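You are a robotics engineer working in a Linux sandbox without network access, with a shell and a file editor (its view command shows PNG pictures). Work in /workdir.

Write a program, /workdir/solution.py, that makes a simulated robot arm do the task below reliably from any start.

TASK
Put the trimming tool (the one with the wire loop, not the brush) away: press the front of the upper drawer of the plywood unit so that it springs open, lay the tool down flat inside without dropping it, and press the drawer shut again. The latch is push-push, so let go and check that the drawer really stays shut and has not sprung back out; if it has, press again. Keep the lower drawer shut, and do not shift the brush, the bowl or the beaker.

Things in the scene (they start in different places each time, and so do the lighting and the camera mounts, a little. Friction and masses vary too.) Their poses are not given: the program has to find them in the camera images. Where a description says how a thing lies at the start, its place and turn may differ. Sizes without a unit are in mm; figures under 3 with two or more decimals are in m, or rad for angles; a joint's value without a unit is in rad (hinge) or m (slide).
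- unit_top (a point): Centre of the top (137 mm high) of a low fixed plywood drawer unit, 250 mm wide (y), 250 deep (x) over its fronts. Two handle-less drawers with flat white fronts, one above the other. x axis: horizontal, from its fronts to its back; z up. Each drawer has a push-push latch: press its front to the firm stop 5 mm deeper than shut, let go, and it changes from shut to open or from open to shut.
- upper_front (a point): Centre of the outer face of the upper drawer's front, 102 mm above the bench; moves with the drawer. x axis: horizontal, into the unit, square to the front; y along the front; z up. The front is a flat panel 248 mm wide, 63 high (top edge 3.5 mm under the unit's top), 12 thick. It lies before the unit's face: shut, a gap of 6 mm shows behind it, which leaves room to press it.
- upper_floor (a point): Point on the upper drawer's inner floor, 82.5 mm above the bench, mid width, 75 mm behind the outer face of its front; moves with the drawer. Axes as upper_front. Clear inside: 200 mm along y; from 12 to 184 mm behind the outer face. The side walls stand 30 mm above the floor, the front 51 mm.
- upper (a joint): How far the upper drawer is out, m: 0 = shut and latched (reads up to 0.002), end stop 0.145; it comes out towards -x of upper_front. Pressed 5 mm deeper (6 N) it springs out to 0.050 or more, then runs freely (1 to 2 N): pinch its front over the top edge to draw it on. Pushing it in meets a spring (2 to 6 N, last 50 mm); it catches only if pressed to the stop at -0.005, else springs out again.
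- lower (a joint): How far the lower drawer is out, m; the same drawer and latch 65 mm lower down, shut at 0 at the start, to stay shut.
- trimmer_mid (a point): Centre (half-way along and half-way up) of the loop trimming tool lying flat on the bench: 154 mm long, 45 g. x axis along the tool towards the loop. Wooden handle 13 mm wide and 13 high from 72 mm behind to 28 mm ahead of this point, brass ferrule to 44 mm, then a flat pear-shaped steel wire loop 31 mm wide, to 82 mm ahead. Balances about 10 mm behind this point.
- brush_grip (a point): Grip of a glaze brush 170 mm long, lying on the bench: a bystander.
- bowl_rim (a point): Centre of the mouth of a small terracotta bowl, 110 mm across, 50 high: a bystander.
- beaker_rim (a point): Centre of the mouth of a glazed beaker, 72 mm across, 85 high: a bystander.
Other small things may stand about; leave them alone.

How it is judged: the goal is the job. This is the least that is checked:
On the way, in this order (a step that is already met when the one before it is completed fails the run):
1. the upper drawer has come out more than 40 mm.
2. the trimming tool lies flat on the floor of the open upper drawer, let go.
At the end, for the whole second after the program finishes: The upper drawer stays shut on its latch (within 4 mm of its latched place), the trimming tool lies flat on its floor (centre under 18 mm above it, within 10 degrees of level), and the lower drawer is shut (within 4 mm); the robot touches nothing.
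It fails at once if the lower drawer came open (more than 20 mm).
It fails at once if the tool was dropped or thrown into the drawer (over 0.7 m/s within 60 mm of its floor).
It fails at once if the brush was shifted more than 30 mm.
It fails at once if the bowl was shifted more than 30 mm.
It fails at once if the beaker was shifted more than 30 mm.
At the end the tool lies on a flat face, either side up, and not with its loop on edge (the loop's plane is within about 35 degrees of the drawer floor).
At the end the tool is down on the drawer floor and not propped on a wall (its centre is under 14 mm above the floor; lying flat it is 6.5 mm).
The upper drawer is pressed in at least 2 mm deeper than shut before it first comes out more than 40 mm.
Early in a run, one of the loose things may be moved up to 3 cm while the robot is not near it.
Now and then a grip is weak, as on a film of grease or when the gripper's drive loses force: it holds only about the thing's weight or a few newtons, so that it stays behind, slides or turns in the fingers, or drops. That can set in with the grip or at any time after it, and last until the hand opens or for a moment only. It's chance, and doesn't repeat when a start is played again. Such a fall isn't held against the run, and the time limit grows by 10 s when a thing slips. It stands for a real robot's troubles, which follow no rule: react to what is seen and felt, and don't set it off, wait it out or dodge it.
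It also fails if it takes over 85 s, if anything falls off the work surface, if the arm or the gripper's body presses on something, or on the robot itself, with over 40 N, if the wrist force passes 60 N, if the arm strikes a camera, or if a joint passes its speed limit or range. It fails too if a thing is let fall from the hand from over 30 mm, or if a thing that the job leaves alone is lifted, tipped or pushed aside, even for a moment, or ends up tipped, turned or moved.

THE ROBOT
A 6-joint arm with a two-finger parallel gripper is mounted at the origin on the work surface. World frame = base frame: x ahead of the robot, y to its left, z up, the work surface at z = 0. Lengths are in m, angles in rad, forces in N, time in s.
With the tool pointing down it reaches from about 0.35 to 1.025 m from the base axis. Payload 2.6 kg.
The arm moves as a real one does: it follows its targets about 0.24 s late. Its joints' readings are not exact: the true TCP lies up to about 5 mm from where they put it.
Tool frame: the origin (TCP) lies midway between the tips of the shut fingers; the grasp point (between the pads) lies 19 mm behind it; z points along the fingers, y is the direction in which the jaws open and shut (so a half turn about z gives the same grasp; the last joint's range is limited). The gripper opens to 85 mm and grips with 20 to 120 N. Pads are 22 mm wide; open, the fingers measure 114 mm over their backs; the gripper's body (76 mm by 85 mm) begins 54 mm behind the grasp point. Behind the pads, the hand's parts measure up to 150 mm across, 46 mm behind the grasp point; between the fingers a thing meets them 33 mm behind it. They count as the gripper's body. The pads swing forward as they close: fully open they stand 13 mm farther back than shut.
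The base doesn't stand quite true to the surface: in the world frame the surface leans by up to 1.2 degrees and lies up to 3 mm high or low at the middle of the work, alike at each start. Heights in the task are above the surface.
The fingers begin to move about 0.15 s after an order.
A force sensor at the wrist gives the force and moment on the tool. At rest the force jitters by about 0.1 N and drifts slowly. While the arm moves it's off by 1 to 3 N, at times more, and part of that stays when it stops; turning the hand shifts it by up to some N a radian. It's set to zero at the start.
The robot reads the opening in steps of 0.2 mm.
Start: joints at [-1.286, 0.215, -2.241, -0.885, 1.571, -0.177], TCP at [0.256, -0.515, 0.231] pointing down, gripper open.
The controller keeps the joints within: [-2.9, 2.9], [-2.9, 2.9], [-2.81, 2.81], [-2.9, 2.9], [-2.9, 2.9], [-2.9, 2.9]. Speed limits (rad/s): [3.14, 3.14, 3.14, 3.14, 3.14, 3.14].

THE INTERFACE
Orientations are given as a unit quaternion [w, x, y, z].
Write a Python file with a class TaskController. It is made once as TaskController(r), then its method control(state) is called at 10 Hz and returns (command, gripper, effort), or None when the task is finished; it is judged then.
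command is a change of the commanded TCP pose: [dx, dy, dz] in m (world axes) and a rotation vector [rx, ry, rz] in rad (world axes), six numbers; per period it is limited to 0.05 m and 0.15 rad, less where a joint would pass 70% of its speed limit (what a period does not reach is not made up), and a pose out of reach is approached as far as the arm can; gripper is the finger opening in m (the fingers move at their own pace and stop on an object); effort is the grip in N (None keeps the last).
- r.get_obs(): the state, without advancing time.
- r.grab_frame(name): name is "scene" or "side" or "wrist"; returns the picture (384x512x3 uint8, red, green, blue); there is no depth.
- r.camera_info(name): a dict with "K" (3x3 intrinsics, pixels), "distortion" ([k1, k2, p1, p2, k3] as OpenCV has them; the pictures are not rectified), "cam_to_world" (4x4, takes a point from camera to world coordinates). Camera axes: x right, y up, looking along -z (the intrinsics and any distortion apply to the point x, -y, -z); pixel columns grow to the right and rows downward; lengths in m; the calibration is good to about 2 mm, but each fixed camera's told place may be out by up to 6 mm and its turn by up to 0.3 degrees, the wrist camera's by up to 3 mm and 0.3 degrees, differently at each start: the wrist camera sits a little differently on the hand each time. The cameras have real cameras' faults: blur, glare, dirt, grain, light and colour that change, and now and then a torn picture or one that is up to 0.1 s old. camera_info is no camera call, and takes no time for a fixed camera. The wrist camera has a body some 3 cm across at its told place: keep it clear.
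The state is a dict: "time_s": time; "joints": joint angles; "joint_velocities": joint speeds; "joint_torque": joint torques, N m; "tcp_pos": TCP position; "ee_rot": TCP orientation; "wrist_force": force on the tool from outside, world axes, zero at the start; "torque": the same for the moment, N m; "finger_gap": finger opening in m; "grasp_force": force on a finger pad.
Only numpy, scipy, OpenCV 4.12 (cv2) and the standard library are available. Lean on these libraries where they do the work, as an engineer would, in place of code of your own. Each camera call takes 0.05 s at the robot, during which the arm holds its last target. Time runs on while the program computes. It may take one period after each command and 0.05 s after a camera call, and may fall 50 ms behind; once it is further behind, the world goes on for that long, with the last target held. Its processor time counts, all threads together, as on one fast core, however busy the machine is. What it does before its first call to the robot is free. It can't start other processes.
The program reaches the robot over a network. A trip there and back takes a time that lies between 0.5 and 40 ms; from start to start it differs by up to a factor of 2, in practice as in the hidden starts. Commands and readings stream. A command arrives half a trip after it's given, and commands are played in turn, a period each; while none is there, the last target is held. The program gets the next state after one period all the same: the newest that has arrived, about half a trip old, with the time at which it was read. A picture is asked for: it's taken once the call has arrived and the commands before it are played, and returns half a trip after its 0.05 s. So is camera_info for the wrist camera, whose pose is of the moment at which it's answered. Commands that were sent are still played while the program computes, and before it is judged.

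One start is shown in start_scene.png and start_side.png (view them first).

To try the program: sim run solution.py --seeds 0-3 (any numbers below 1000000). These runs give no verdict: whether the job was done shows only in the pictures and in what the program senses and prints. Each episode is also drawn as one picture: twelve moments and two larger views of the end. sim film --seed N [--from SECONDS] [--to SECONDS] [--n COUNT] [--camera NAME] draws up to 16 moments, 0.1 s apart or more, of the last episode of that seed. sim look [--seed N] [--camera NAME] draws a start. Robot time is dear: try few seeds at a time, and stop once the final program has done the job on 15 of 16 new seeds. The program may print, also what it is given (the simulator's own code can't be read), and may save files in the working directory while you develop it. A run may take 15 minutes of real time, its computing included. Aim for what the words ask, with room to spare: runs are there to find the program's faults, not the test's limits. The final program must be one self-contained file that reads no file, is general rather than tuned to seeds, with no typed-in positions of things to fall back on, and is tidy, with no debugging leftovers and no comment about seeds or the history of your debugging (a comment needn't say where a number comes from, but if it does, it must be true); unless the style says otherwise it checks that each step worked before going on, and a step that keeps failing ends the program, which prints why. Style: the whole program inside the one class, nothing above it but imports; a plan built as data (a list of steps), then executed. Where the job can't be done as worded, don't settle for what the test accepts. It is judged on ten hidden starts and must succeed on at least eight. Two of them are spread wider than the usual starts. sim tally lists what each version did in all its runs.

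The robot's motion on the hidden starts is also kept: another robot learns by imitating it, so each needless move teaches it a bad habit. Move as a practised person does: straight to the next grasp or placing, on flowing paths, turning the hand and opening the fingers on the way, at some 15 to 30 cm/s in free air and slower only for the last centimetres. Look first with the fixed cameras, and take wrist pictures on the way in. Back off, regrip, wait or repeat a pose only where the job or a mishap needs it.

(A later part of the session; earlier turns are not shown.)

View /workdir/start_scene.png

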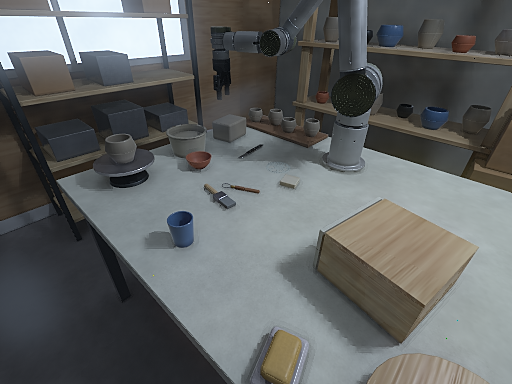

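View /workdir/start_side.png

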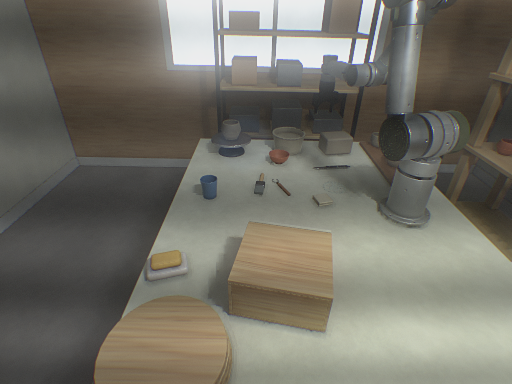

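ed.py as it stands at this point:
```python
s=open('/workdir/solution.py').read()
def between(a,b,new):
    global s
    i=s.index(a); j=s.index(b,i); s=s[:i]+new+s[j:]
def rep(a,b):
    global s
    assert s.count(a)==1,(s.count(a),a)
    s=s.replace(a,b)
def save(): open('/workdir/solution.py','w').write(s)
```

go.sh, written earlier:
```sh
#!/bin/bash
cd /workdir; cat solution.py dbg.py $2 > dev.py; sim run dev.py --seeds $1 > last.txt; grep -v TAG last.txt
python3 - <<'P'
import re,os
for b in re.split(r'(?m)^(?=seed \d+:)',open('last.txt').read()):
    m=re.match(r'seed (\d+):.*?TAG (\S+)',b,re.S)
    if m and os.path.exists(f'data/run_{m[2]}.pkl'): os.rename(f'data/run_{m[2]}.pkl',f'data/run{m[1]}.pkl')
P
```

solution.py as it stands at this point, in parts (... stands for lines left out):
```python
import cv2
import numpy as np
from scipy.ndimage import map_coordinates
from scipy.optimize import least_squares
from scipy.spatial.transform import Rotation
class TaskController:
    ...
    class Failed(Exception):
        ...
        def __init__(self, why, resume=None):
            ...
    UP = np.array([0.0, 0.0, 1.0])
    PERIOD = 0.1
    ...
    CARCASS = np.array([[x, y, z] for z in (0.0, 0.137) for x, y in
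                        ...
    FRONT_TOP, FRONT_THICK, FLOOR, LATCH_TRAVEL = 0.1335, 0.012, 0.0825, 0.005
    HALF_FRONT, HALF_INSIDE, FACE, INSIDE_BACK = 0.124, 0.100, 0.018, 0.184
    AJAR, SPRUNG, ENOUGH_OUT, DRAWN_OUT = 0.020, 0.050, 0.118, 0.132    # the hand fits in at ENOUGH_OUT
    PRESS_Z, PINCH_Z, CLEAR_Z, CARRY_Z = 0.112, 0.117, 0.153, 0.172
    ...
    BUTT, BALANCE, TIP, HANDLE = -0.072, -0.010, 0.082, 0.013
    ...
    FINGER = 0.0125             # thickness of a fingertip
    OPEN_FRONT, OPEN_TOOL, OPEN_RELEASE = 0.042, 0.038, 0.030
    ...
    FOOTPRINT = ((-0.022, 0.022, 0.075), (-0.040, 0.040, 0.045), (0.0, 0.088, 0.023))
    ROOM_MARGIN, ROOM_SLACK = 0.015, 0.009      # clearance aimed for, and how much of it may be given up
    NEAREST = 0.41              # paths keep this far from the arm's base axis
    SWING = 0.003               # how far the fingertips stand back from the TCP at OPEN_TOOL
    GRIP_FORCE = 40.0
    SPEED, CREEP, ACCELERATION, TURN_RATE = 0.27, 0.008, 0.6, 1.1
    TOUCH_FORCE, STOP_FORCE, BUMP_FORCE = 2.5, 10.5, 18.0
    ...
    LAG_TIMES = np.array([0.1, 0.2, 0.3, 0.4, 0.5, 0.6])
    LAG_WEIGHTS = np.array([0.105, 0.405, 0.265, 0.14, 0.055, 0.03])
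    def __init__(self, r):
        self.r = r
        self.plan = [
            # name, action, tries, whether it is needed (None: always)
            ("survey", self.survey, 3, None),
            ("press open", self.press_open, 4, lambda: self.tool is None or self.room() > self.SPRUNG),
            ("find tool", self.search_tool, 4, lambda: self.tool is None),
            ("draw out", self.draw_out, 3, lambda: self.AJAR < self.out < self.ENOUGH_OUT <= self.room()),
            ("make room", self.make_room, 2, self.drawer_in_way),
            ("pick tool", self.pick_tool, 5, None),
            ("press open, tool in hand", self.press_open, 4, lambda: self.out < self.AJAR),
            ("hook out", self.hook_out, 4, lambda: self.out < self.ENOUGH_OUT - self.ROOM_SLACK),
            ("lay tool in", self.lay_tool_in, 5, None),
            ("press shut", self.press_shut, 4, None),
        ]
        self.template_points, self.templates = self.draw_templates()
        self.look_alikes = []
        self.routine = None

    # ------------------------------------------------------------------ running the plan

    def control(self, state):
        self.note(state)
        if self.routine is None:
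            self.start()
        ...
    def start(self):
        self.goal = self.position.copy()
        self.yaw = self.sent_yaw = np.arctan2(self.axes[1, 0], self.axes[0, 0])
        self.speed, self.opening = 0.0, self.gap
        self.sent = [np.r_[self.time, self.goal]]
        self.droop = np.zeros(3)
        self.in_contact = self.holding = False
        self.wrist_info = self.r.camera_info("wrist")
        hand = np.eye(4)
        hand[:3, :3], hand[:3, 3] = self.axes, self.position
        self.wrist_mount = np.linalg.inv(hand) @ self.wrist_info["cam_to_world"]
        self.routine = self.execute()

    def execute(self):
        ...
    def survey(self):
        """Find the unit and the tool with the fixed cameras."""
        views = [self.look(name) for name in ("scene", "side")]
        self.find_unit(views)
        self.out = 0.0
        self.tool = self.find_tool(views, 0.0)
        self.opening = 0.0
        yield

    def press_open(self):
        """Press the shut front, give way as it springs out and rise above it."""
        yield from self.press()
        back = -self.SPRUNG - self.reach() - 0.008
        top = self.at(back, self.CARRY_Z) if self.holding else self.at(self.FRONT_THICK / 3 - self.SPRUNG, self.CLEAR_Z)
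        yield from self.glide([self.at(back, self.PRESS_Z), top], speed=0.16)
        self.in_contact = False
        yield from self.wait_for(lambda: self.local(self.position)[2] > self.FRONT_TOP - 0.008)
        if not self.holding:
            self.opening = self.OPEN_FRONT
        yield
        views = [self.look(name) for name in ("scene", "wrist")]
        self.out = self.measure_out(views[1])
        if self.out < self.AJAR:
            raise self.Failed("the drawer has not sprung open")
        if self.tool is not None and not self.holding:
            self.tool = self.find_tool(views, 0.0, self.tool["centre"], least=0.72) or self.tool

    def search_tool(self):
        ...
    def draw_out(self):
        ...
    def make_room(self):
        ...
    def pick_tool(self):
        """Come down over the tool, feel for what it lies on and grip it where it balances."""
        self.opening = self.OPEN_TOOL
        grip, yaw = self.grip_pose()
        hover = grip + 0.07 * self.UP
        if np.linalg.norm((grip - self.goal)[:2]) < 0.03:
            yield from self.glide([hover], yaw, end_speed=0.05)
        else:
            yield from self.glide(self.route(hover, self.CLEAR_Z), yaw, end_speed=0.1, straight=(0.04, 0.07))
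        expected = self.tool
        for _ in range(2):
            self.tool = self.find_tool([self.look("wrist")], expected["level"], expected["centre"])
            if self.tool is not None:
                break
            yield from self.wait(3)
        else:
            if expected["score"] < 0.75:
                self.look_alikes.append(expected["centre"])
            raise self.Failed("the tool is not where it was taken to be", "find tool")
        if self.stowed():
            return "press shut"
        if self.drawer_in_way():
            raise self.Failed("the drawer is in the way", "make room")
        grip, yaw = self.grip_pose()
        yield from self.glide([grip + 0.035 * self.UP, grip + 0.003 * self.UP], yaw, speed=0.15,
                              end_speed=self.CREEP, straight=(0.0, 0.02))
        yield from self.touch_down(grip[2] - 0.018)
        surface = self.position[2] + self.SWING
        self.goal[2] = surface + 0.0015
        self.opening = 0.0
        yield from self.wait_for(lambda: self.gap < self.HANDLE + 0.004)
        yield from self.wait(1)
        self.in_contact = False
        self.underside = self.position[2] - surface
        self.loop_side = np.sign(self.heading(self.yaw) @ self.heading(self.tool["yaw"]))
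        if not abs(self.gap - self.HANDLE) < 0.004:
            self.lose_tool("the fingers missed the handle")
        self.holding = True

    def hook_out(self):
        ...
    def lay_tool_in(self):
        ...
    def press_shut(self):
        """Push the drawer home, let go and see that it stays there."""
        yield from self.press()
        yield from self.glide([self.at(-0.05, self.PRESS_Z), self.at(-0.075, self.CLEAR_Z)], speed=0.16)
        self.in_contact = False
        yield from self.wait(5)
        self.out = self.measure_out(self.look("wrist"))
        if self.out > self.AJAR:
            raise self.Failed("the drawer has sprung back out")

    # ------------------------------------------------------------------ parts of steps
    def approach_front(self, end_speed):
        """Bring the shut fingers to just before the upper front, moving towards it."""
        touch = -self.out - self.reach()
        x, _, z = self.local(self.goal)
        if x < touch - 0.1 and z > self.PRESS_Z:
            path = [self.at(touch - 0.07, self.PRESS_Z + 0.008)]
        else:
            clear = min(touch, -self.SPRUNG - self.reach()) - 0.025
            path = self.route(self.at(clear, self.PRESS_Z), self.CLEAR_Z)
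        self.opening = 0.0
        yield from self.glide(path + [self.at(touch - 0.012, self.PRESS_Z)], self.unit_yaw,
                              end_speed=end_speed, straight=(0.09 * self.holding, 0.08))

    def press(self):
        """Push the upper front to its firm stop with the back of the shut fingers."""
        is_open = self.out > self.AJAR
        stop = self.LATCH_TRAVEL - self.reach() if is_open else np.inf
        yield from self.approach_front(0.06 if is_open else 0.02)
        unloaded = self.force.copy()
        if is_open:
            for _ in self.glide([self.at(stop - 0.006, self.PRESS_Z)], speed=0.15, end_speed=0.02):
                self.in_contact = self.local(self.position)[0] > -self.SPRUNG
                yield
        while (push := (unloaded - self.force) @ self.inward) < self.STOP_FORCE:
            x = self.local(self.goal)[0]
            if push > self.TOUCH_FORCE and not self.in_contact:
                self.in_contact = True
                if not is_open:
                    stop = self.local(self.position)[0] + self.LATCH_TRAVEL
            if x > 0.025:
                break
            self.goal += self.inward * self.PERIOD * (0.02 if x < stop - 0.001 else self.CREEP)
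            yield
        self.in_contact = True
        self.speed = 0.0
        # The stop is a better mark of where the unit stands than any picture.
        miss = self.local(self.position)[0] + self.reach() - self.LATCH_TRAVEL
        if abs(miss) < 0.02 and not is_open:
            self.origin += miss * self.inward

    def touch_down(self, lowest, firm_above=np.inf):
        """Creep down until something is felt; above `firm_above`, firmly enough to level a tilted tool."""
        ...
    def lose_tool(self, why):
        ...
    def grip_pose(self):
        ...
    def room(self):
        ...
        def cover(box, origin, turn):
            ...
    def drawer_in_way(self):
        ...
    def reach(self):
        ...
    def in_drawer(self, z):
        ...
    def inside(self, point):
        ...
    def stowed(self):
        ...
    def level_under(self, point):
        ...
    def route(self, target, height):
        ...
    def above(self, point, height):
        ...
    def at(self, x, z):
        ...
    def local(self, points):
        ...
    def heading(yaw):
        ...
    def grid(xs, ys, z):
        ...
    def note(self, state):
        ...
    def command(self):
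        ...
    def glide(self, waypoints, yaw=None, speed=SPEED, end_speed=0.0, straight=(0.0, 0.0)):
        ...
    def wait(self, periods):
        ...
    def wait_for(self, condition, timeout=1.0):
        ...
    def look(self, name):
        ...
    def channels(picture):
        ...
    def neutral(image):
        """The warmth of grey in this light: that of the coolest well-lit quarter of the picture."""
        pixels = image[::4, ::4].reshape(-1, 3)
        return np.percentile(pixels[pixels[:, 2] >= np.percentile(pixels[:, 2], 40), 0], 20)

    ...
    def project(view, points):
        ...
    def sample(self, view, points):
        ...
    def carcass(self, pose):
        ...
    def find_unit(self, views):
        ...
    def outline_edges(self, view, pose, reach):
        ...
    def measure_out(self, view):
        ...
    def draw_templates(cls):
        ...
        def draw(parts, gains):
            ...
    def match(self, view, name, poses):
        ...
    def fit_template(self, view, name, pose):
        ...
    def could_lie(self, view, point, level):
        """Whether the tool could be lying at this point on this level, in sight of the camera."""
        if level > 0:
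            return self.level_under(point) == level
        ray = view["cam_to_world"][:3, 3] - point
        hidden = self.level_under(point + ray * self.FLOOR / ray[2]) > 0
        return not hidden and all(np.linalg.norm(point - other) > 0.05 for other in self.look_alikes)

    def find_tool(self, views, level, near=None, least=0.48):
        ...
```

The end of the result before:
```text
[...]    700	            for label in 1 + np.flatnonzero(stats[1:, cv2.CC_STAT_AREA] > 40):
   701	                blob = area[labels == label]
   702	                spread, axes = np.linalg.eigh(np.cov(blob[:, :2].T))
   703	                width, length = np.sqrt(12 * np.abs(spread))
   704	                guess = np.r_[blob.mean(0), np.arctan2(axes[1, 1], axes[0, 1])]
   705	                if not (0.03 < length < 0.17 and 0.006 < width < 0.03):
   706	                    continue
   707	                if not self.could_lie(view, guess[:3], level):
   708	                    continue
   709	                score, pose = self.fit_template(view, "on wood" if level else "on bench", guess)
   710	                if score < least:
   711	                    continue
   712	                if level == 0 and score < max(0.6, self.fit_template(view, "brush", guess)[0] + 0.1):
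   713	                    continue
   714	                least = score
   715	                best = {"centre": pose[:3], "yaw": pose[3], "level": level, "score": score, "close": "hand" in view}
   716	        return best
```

```bash
cd /workdir; python3 - <<'E'
from ed import *
rep('''        self.look_alikes = []
        self.routine = None
''','''        self.routine = None
        self.origin = self.inward = self.unit_yaw = None    # the unit's frame, and the hand's yaw square to it
        self.out = 0.0                                      # how far the upper drawer is out
        self.tool = None                                    # the last sighting of the tool
        self.look_alikes = []                               # places where a sighting proved false
        self.holding = self.in_contact = False
        self.underside = self.loop_side = None              # how the tool sits in the hand
''')
rep("        self.in_contact = self.holding = False\n        self.wrist_info","        self.wrist_info")
rep('''        self.out = 0.0
        self.tool = self.find_tool(views, 0.0)
        self.opening = 0.0
''','''        self.tool = self.find_tool(views, 0.0)
''')
rep('("make room", self.make_room, 2,','("make room", self.make_room, 3,')
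rep('''        top = self.at(back, self.CARRY_Z) if self.holding else self.at(self.FRONT_THICK / 3 - self.SPRUNG, self.CLEAR_Z)
''','''        over_front = self.at(self.FRONT_THICK / 3 - self.SPRUNG, self.CLEAR_Z)
        top = self.at(back, self.CARRY_Z) if self.holding else over_front
''')
rep('''            raise self.Failed("the drawer has sprung back out")
''','''            raise self.Failed("the drawer has sprung back out")
        self.out = 0.0
''')
rep('''            self.tool = self.find_tool([self.look("wrist")], expected["level"], expected["centre"])
''','''            self.tool = self.find_tool([self.look("wrist")], expected["level"], expected["centre"],
                                       least=0.48 if expected["level"] else 0.65)
''')
rep('''        return not hidden and all(np.linalg.norm(point - other) > 0.05 for other in self.look_alikes)''','''        ruled_out = "hand" not in view and any(np.linalg.norm(point - p) < 0.05 for p in self.look_alikes)
        return not (hidden or ruled_out)''')
rep("self.at(touch - 0.012, self.PRESS_Z)]","self.at(touch - 0.016, self.PRESS_Z)]")
rep("that of the coolest well-lit quarter of the picture.","that of the cooler of the picture's well-lit parts.")
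between("    def press(self):","        # The stop is a better",'''    def press(self):
        """Push the upper front to its firm stop with the back of a finger."""
        is_open = self.out > self.AJAR
        yield from self.approach_front(0.06 if is_open else 0.02)
        unloaded = self.force.copy()
        stop = np.inf
        if is_open:
            stop = self.LATCH_TRAVEL - self.reach()
            for _ in self.glide([self.at(stop - 0.006, self.PRESS_Z)], speed=0.15, end_speed=0.02):
                self.in_contact = self.local(self.position)[0] > -self.SPRUNG
                yield
        while self.local(self.goal)[0] < 0.025:
            push, x = (unloaded - self.force) @ self.inward, self.local(self.position)[0]
            if push > (self.BUMP_FORCE if is_open and x < stop - 0.003 else self.STOP_FORCE):
                break
            if push > self.TOUCH_FORCE:
                self.in_contact = True
                if stop == np.inf:
                    stop = x + self.LATCH_TRAVEL
            near_stop = self.local(self.goal)[0] > stop - 0.001
            self.goal += self.inward * self.PERIOD * (self.CREEP if near_stop else 0.02)
            yield
        self.speed, self.in_contact = 0.0, True
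''')
save()
E
sed -n '268,330p;385,505p' solution.py; awk 'length>120' solution.py
sed -i 's/if \[z>.1, .*\]\[k\]:/if (x>-.26 and z>.13) if s.out>.1 else z>.125:/' drop.py; ./go.sh 16,17,21,27,54,43 drop.py | grep -v "stop at\|touch at\|None"
```

```text
        yield from self.wait(5)
        self.out = self.measure_out(self.look("wrist"))
        if self.out > self.AJAR:
            raise self.Failed("the drawer has sprung back out")
        self.out = 0.0

    # ------------------------------------------------------------------ parts of steps

    def approach_front(self, end_speed):
        """Bring the shut fingers to just before the upper front, moving towards it."""
        touch = -self.out - self.reach()
        x, _, z = self.local(self.goal)
        if x < touch - 0.1 and z > self.PRESS_Z:
            path = [self.at(touch - 0.07, self.PRESS_Z + 0.008)]
        else:
            clear = min(touch, -self.SPRUNG - self.reach()) - 0.025
            path = self.route(self.at(clear, self.PRESS_Z), self.CLEAR_Z)
        self.opening = 0.0
        yield from self.glide(path + [self.at(touch - 0.016, self.PRESS_Z)], self.unit_yaw,
                              end_speed=end_speed, straight=(0.09 * self.holding, 0.08))

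    def press(self):
        """Push the upper front to its firm stop with the back of a finger."""
        is_open = self.out > self.AJAR
        yield from self.approach_front(0.06 if is_open else 0.02)
        unloaded = self.force.copy()
        stop = np.inf
        if is_open:
            stop = self.LATCH_TRAVEL - self.reach()
            for _ in self.glide([self.at(stop - 0.006, self.PRESS_Z)], speed=0.15, end_speed=0.02):
                self.in_contact = self.local(self.position)[0] > -self.SPRUNG
                yield
        while self.local(self.goal)[0] < 0.025:
            push, x = (unloaded - self.force) @ self.inward, self.local(self.position)[0]
            if push > (self.BUMP_FORCE if is_open and x < stop - 0.003 else self.STOP_FORCE):
                break
            if push > self.TOUCH_FORCE:
                self.in_contact = True
                if stop == np.inf:
                    stop = x + self.LATCH_TRAVEL
            near_stop = self.local(self.goal)[0] > stop - 0.001
            self.goal += self.inward * self.PERIOD * (self.CREEP if near_stop else 0.02)
            yield
        self.speed, self.in_contact = 0.0, True
        # The stop is a better mark of where the unit stands than any picture.
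        miss = self.local(self.position)[0] + self.reach() - self.LATCH_TRAVEL
        if abs(miss) < 0.02 and not is_open:
            self.origin += miss * self.inward

    def touch_down(self, lowest, firm_above=np.inf):
        """Creep down until something is felt; above `firm_above`, firmly enough to level a tilted tool."""
        unloaded = self.force[2]
        while self.goal[2] > lowest:
            if self.force[2] - unloaded > (self.STOP_FORCE if self.position[2] > firm_above else self.TOUCH_FORCE):
                break
            self.goal[2] -= self.CREEP * self.PERIOD
            yield
        self.speed = 0.0
        self.in_contact = True

    def lose_tool(self, why):
        self.tool, self.opening, self.holding = None, self.OPEN_TOOL, False
        raise self.Failed(why, "find tool")
        """Waypoints to `target`: up, across at `height` or more, and down."""
        return [self.above(self.goal, height), self.above(target, height), target]

    def above(self, point, height):
        return np.r_[point[:2], max(point[2], self.origin[2] + height)]

    def at(self, x, z):
        """A point in the unit's middle plane, in the world."""
        return self.origin + x * self.inward + z * self.UP

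    def local(self, points):
        """World points in the unit's frame."""
        return (points - self.origin) @ np.column_stack([self.inward, np.cross(self.UP, self.inward), self.UP])

    @staticmethod
    def heading(yaw):
        return np.array([np.cos(yaw), np.sin(yaw), 0.0])

    @staticmethod
    def grid(xs, ys, z):
        x, y = np.meshgrid(xs, ys)
        return np.stack([x, y, np.full_like(x, z)], -1)

    # ------------------------------------------------------------------ motion

    def note(self, state):
        self.state = state
        self.time, self.gap = state["time_s"], state["finger_gap"]
        self.position, self.force = np.array(state["tcp_pos"]), np.array(state["wrist_force"])
        self.axes = Rotation.from_quat(state["ee_rot"], scalar_first=True).as_matrix()

    def command(self):
        """The change of target that brings the hand to `goal`, allowing for the arm's droop."""
        past = np.array(self.sent[-30:])
        lagged = np.array([np.interp(self.time - self.LAG_TIMES, past[:, 0], c) for c in past[:, 1:].T])
        if not self.in_contact:
            pace = np.linalg.norm(lagged[:, 0] - lagged[:, 3]) / 0.3
            error = self.position - lagged @ self.LAG_WEIGHTS - self.droop
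            self.droop += error * 0.4 / (1 + (pace / 0.12) ** 2)
        last = past[-1, 1:]
        target = self.goal - self.droop
        now = max(self.r.get_obs()["time_s"], past[-1, 0])
        self.sent += [np.r_[now, last], np.r_[now + self.PERIOD - 0.001, target]]
        turn, self.sent_yaw = self.yaw - self.sent_yaw, self.yaw
        return np.r_[target - last, 0.0, 0.0, turn]

    def glide(self, waypoints, yaw=None, speed=SPEED, end_speed=0.0, straight=(0.0, 0.0)):
        """Move along the waypoints with rounded corners; stop short on a bump or if the tool is lost.

        The hand turns to `yaw` on the way, but not within the `straight` distances of the two ends.
        """
        rounding = 0.05
        corners = [self.goal.copy()]
        for point in waypoints:
            line = np.linspace(corners[-1], point, 11)
            radii = np.linalg.norm(line[:, :2], axis=1)
            if radii.min() < min(self.NEAREST, radii[0], radii[-1]) - 0.01:
                scale = self.NEAREST / radii.min()
                corners.append(line[radii.argmin()] * [scale, scale, 1])
            if np.linalg.norm(point - corners[-1]) > 0.002:
                corners.append(point)
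        if len(corners) == 1:
            corners.append(waypoints[-1] + 1e-4 * self.UP)
        curve = [corners[0]]
        u = np.linspace(0, 1, 20)[:, None]
        for a, b, c in zip(corners, corners[1:], corners[2:]):
            enter, leave = (b + (p - b) * min(0.49, rounding / np.linalg.norm(p - b)) for p in (a, c))
            curve.extend((1 - u) ** 2 * enter + 2 * u * (1 - u) * b + u ** 2 * leave)
        curve = np.array(curve + [corners[-1]])
        along = np.r_[0, np.cumsum(np.linalg.norm(np.diff(curve, axis=0), axis=1))]
        s, ds = np.linspace(0, along[-1], max(8, int(along[-1] / 0.002)), retstep=True)
        points = np.column_stack([np.interp(s, along, c) for c in curve.T])

        lead, tail = np.minimum(straight, 0.4 * s[-1])
        share = np.clip((s - lead) / (s[-1] - lead - tail), 0, 1)
        yaws = self.yaw + (0.0 if yaw is None else yaw - self.yaw) * share ** 2 * (3 - 2 * share)
        bend = np.linalg.norm(np.gradient(np.gradient(points, ds, axis=0), ds, axis=0), axis=1)
        v = np.minimum(speed, np.sqrt(1.5 * self.ACCELERATION / (bend + 1e-9)))
        v = np.minimum(v, self.TURN_RATE / (np.abs(np.gradient(yaws, ds)) + 1e-9))
        v[0], v[-1] = min(v[0], self.speed), min(v[-1], end_speed)
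        v = np.sqrt(np.min(v ** 2 + 2 * self.ACCELERATION * np.abs(s[:, None] - s), axis=1))
        times = np.r_[0, np.cumsum(2 * ds / (v[1:] + v[:-1]))]

        ticks = int(np.ceil(times[-1] / self.PERIOD))
        for t in np.arange(1, ticks + 1) * times[-1] / ticks:
            self.goal = np.array([np.interp(t, times, c) for c in points.T])
            self.yaw, self.speed = np.interp(t, times, yaws), np.interp(t, times, v)
            yield
            if self.holding and not self.in_contact and self.gap < 0.006:
                self.lose_tool("the tool has slipped from the fingers")
            if not self.in_contact and np.linalg.norm(self.force) > self.BUMP_FORCE:
                self.goal = self.position + 0.005 * self.force / np.linalg.norm(self.force)
                yield from self.wait(4)
                raise self.Failed("the hand has bumped into something")

    def wait(self, periods):
        self.speed = 0.0
        for _ in range(periods):
            yield

    def wait_for(self, condition, timeout=1.0):
        deadline = self.time + timeout
        while not condition() and self.time < deadline:
            yield from self.wait(1)

    # ------------------------------------------------------------------ seeing

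    def look(self, name):
        """A picture with its camera's calibration; for the wrist, with the hand's pose at that moment."""
        earlier = self.time, self.position, self.axes
        picture = self.r.grab_frame(name)
        self.note(self.r.get_obs())
        if name == "wrist":
            view = dict(self.wrist_info)
            share = np.clip(1 - 0.05 / max(self.time - earlier[0], 0.05), 0, 1)
            hand = np.eye(4)
            hand[:3, 3] = earlier[1] + share * (self.position - earlier[1])
            turn = Rotation.from_matrix(self.axes @ earlier[2].T) ** share
            hand[:3, :3] = turn.as_matrix() @ earlier[2]
            view.update(cam_to_world=hand @ self.wrist_mount, hand=hand, gap=self.gap)
        else:
seed 16: ran (33.52 s, 0.44 s of it while the program computed)
  peaks (forces smoothed over 0.04 s; joint_speed as a share of its limit): {'wrist_N': 28.25, 'joint_speed': 0.26}
  printed:
    0.0 > survey out=0.000
       tool 0.0 ([0.648, -0.1641, 0.004], 172.0, 0.85, [-0.247, -0.102, 0.007])
    0.5 > press open out=0.000
       out 0.049
       tool 0.0 ([0.6327, -0.1943, 0.004], 171.3, 0.86, [-0.272, -0.089, 0.007])
    5.9 > draw out out=0.049
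    8.1 > pick tool out=0.132
       tool 0.0 ([0.6304, -0.1937, 0.004], 171.9, 0.87, [-0.272, -0.087, 0.006])
    11.6 > lay tool in out=0.132
       FORCED DROP 1 [-0.246 -0.086  0.164]
    13.4 s, lay tool in: the tool has slipped from the fingers
    13.4 > find tool out=0.132
    15.4 s, find tool: the tool is nowhere to be seen
    15.4 > find tool out=0.132
       tool 0.0 ([0.5824, -0.0786, 0.004], 179.8, 0.84, [-0.161, -0.029, 0.006])
    15.9 > make room out=0.132
    18.4 > pick tool out=0.064
       tool 0.0 ([0.5819, -0.0789, 0.004], 179.3, 0.8, [-0.162, -0.029, 0.006])
    21.5 > hook out out=0.064
    24.4 > lay tool in out=0.132
       tool 0.0825 ([0.5621, 0.0262, 0.0865], 176.1, 0.8, [-0.058, -0.0, 0.089])
    27.6 > press shut out=0.132
       out 0.000
    Done after 32.2 s: the tool is in the drawer and the drawer stays shut.
seed 17: ran (19.56 s, 0.61 s of it while the program computed)
  peaks (forces smoothed over 0.04 s; joint_speed as a share of its limit): {'wrist_N': 12.92, 'joint_speed': 0.43}
  printed:
    /workdir/dev.py:459: RuntimeWarning: invalid value encountered in divide
      share = np.clip((s - lead) / (s[-1] - lead - tail), 0, 1)
    numpy/lib/_function_base_impl.py:1305: RuntimeWarning: invalid value encountered in divide
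      out[tuple(slice1)] = (f[tuple(slice4)] - f[tuple(slice2)]) / (2. * ax_dx)
    numpy/lib/_function_base_impl.py:1327: RuntimeWarning: invalid value encountered in divide
      out[tuple(slice1)] = (f[tuple(slice2)] - f[tuple(slice3)]) / dx_0
    numpy/lib/_function_base_impl.py:1334: RuntimeWarning: invalid value encountered in divide
      out[tuple(slice1)] = (f[tuple(slice2)] - f[tuple(slice3)]) / dx_n
    0.0 > survey out=0.000
       tool 0.0 ([0.41, -0.2708, 0.0048], 35.9, 0.89, [-0.387, 0.153, 0.007])
    0.5 > press open out=0.000
       out 0.049
       tool 0.0 ([0.4112, -0.2874, 0.0048], 35.9, 0.88, [-0.401, 0.15, 0.007])
    6.3 > draw out out=0.049
    8.6 > pick tool out=0.132
       tool 0.0 ([0.4002, -0.2911, 0.0048], 35.4, 0.87, [-0.405, 0.161, 0.007])
    12.8 > lay tool in out=0.132
       FORCED DROP 1 [-0.254  0.101  0.175]
    15.2 s, lay tool in: the tool has slipped from the fingers
    15.2 > find tool out=0.132
    17.3 s, find tool: the tool is nowhere to be seen
    17.3 > find tool out=0.132
    Traceback (most recent call last):
      File "/workdir/dev.py", line 750, in control
        try: c=super().control(st)
               ~~~~~~~~~~~~~~~^^^^
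      File "/workdir/dev.py", line 85, in control
        next(self.routine)
        ~~~~^^^^^^^^^^^^^^
      File "/workdir/dev.py", line 109, in execute
      File "/workdir/dev.py", line 733, in f
        s.cur=n; print(f'{s.time:.1f} > {n} out={getattr(s,"out",0):.3f}'); return (yield from a())
                                                                                    ^^^^^^^^^^^^^^
      File "/workdir/dev.py", line 158, in search_tool
        yield from self.glide([self.above(self.goal, 0.2), self.at(-self.out - 0.05, 0.26)], self.unit_yaw)
      File "/workdir/dev.py", line 468, in glide
        ticks = int(np.ceil(times[-1] / self.PERIOD))
    ValueError: cannot convert float NaN to integer
seed 21: ran (35.65 s, 0.57 s of it while the program computed)
  peaks (forces smoothed over 0.04 s; joint_speed as a share of its limit): {'wrist_N': 25.49, 'joint_speed': 0.3}
  printed:
    0.0 > survey out=0.000
       tool 0.0 ([0.4693, -0.1519, 0.0041], 318.3, 0.81, [-0.376, -0.014, 0.007])
    0.5 > press open out=0.000
       out 0.049
    6.5 > draw out out=0.049
    8.7 > pick tool out=0.132
       tool 0.0 ([0.486, -0.1772, 0.0041], 319.1, 0.88, [-0.396, -0.037, 0.006])
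    12.8 > lay tool in out=0.132
       FORCED DROP 0 [-0.246 -0.01   0.172]
    15.1 s, lay tool in: the tool has slipped from the fingers
    15.1 > find tool out=0.132
    17.3 s, find tool: the tool is nowhere to be seen
    17.3 > find tool out=0.132
       tool 0.0 ([0.51, 0.0652, 0.0041], 347.5, 0.85, [-0.155, -0.004, 0.006])
    17.8 > make room out=0.132
    20.3 > pick tool out=0.060
       tool 0.0 ([0.5101, 0.0663, 0.0041], 347.4, 0.84, [-0.154, -0.004, 0.006])
    23.5 > hook out out=0.060
    26.4 > lay tool in out=0.132
       tool 0.0825 ([0.5295, 0.1592, 0.0866], 346.8, 0.83, [-0.059, -0.001, 0.089])
    29.9 > press shut out=0.132
       out 0.000
    Done after 34.3 s: the tool is in the drawer and the drawer stays shut.
seed 27: ran (37.05 s, 0.26 s of it while the program computed)
  peaks (forces smoothed over 0.04 s; joint_speed as a share of its limit): {'wrist_N': 27.28, 'joint_speed': 0.41}
  printed:
    0.0 > survey out=0.000
       tool 0.0 ([0.5013, -0.0394, -0.0], 252.9, 0.86, [-0.192, -0.088, 0.006])
    0.5 > press open out=0.000
       out 0.050
       tool 0.0 ([0.5126, -0.0647, -0.0], 252.4, 0.88, [-0.218, -0.102, 0.006])
    6.4 > pick tool out=0.050
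       tool 0.0 ([0.5102, -0.0728, -0.0], 252.9, 0.84, [-0.226, -0.1, 0.006])
    10.3 > hook out out=0.050
       FORCED DROP 3 [-0.214 -0.101  0.133]
    11.9 s, hook out: the tool has slipped from the fingers
    11.9 > find tool out=0.050
       tool 0.0 ([0.4184, 0.024, -0.0], 247.7, 0.91, [-0.14, 0.001, 0.006])
    12.5 > make room out=0.050
       out 0.001
    16.7 > pick tool out=0.000
       tool 0.0 ([0.4191, 0.026, -0.0], 247.9, 0.82, [-0.137, 0.0, 0.006])
    20.6 > press open, tool in hand out=0.000
       out 0.053
    26.1 > hook out out=0.053
    28.1 > lay tool in out=0.132
       tool 0.0825 ([0.4284, 0.1031, 0.0825], 173.7, 0.78, [-0.06, -0.001, 0.089])
    31.2 > press shut out=0.132
       out 0.001
    Done after 35.7 s: the tool is in the drawer and the drawer stays shut.
seed 54: ran (15.44 s, 0.69 s of it while the program computed)
  peaks (forces smoothed over 0.04 s; joint_speed as a share of its limit): {'wrist_N': 28.17, 'joint_speed': 0.26}
  printed:
    /workdir/dev.py:459: RuntimeWarning: invalid value encountered in divide
      share = np.clip((s - lead) / (s[-1] - lead - tail), 0, 1)
    numpy/lib/_function_base_impl.py:1305: RuntimeWarning: invalid value encountered in divide
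      out[tuple(slice1)] = (f[tuple(slice4)] - f[tuple(slice2)]) / (2. * ax_dx)
    numpy/lib/_function_base_impl.py:1327: RuntimeWarning: invalid value encountered in divide
      out[tuple(slice1)] = (f[tuple(slice2)] - f[tuple(slice3)]) / dx_0
    numpy/lib/_function_base_impl.py:1334: RuntimeWarning: invalid value encountered in divide
      out[tuple(slice1)] = (f[tuple(slice2)] - f[tuple(slice3)]) / dx_n
    0.0 > survey out=0.000
       tool 0.0 ([0.5257, -0.084, 0.0031], 4.6, 0.86, [-0.168, -0.118, 0.007])
    0.5 > press open out=0.000
       out 0.047
       tool 0.0 ([0.5547, -0.0638, 0.0031], 4.4, 0.91, [-0.148, -0.147, 0.007])
    6.0 > pick tool out=0.047
       tool 0.0 ([0.5537, -0.0647, 0.0031], 5.3, 0.87, [-0.148, -0.146, 0.007])
    9.5 > hook out out=0.047
       FORCED DROP 0 [-0.147 -0.134  0.133]
    11.1 s, hook out: the tool has slipped from the fingers
    11.1 > find tool out=0.047
    13.2 s, find tool: the tool is nowhere to be seen
    13.2 > find tool out=0.047
    Traceback (most recent call last):
      File "/workdir/dev.py", line 750, in control
        try: c=super().control(st)
               ~~~~~~~~~~~~~~~^^^^
      File "/workdir/dev.py", line 85, in control
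        next(self.routine)
        ~~~~^^^^^^^^^^^^^^
      File "/workdir/dev.py", line 109, in execute
      File "/workdir/dev.py", line 733, in f
        s.cur=n; print(f'{s.time:.1f} > {n} out={getattr(s,"out",0):.3f}'); return (yield from a())
                                                                                    ^^^^^^^^^^^^^^
      File "/workdir/dev.py", line 158, in search_tool
        yield from self.glide([self.above(self.goal, 0.2), self.at(-self.out - 0.05, 0.26)], self.unit_yaw)
      File "/workdir/dev.py", line 468, in glide
        ticks = int(np.ceil(times[-1] / self.PERIOD))
    ValueError: cannot convert float NaN to integer
seed 43: stopped at 21.30 s: the force at the wrist passed 60 N (21.3 s, 0.28 s of it while the program computed)
  peaks (forces smoothed over 0.04 s; joint_speed as a share of its limit): {'wrist_N': 70.22, 'joint_speed': 0.37}
  printed:
    0.0 > survey out=0.000
       tool 0.0 ([0.5007, -0.119, 0.0053], 306.7, 0.84, [-0.221, 0.084, 0.007])
    0.4 > press open out=0.000
       out 0.050
       tool 0.0 ([0.5041, -0.0986, 0.0053], 307.4, 0.75, [-0.197, 0.077, 0.006])
    6.1 > pick tool out=0.050
       tool 0.0 ([0.4998, -0.0993, 0.0053], 307.6, 0.84, [-0.197, 0.081, 0.006])
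    10.2 > hook out out=0.050
       FORCED DROP 3 [-0.184  0.087  0.126]
    11.8 s, hook out: the tool has slipped from the fingers
    11.8 > find tool out=0.050
       tool 0.0 ([0.4474, -0.124, 0.0053], 315.5, 0.8, [-0.212, 0.137, 0.007])
    12.6 > draw out out=0.050
    14.7 s, draw out: the hand has bumped into something
    14.7 > pick tool out=0.128
       tool 0.0 ([0.4465, -0.1323, 0.0053], 316.6, 0.88, [-0.22, 0.14, 0.006])
    18.9 > lay tool in out=0.128
seed 16 drawn, picture: /workdir/pics/film_94_16.png
seed 17 drawn, picture: /workdir/pics/film_94_17.png
seed 21 drawn, picture: /workdir/pics/film_94_21.png
seed 27 drawn, picture: /workdir/pics/film_94_27.png
seed 43 drawn, picture: /workdir/pics/film_94_43.png
seed 54 drawn, picture: /workdir/pics/film_94_54.png
6 run
```

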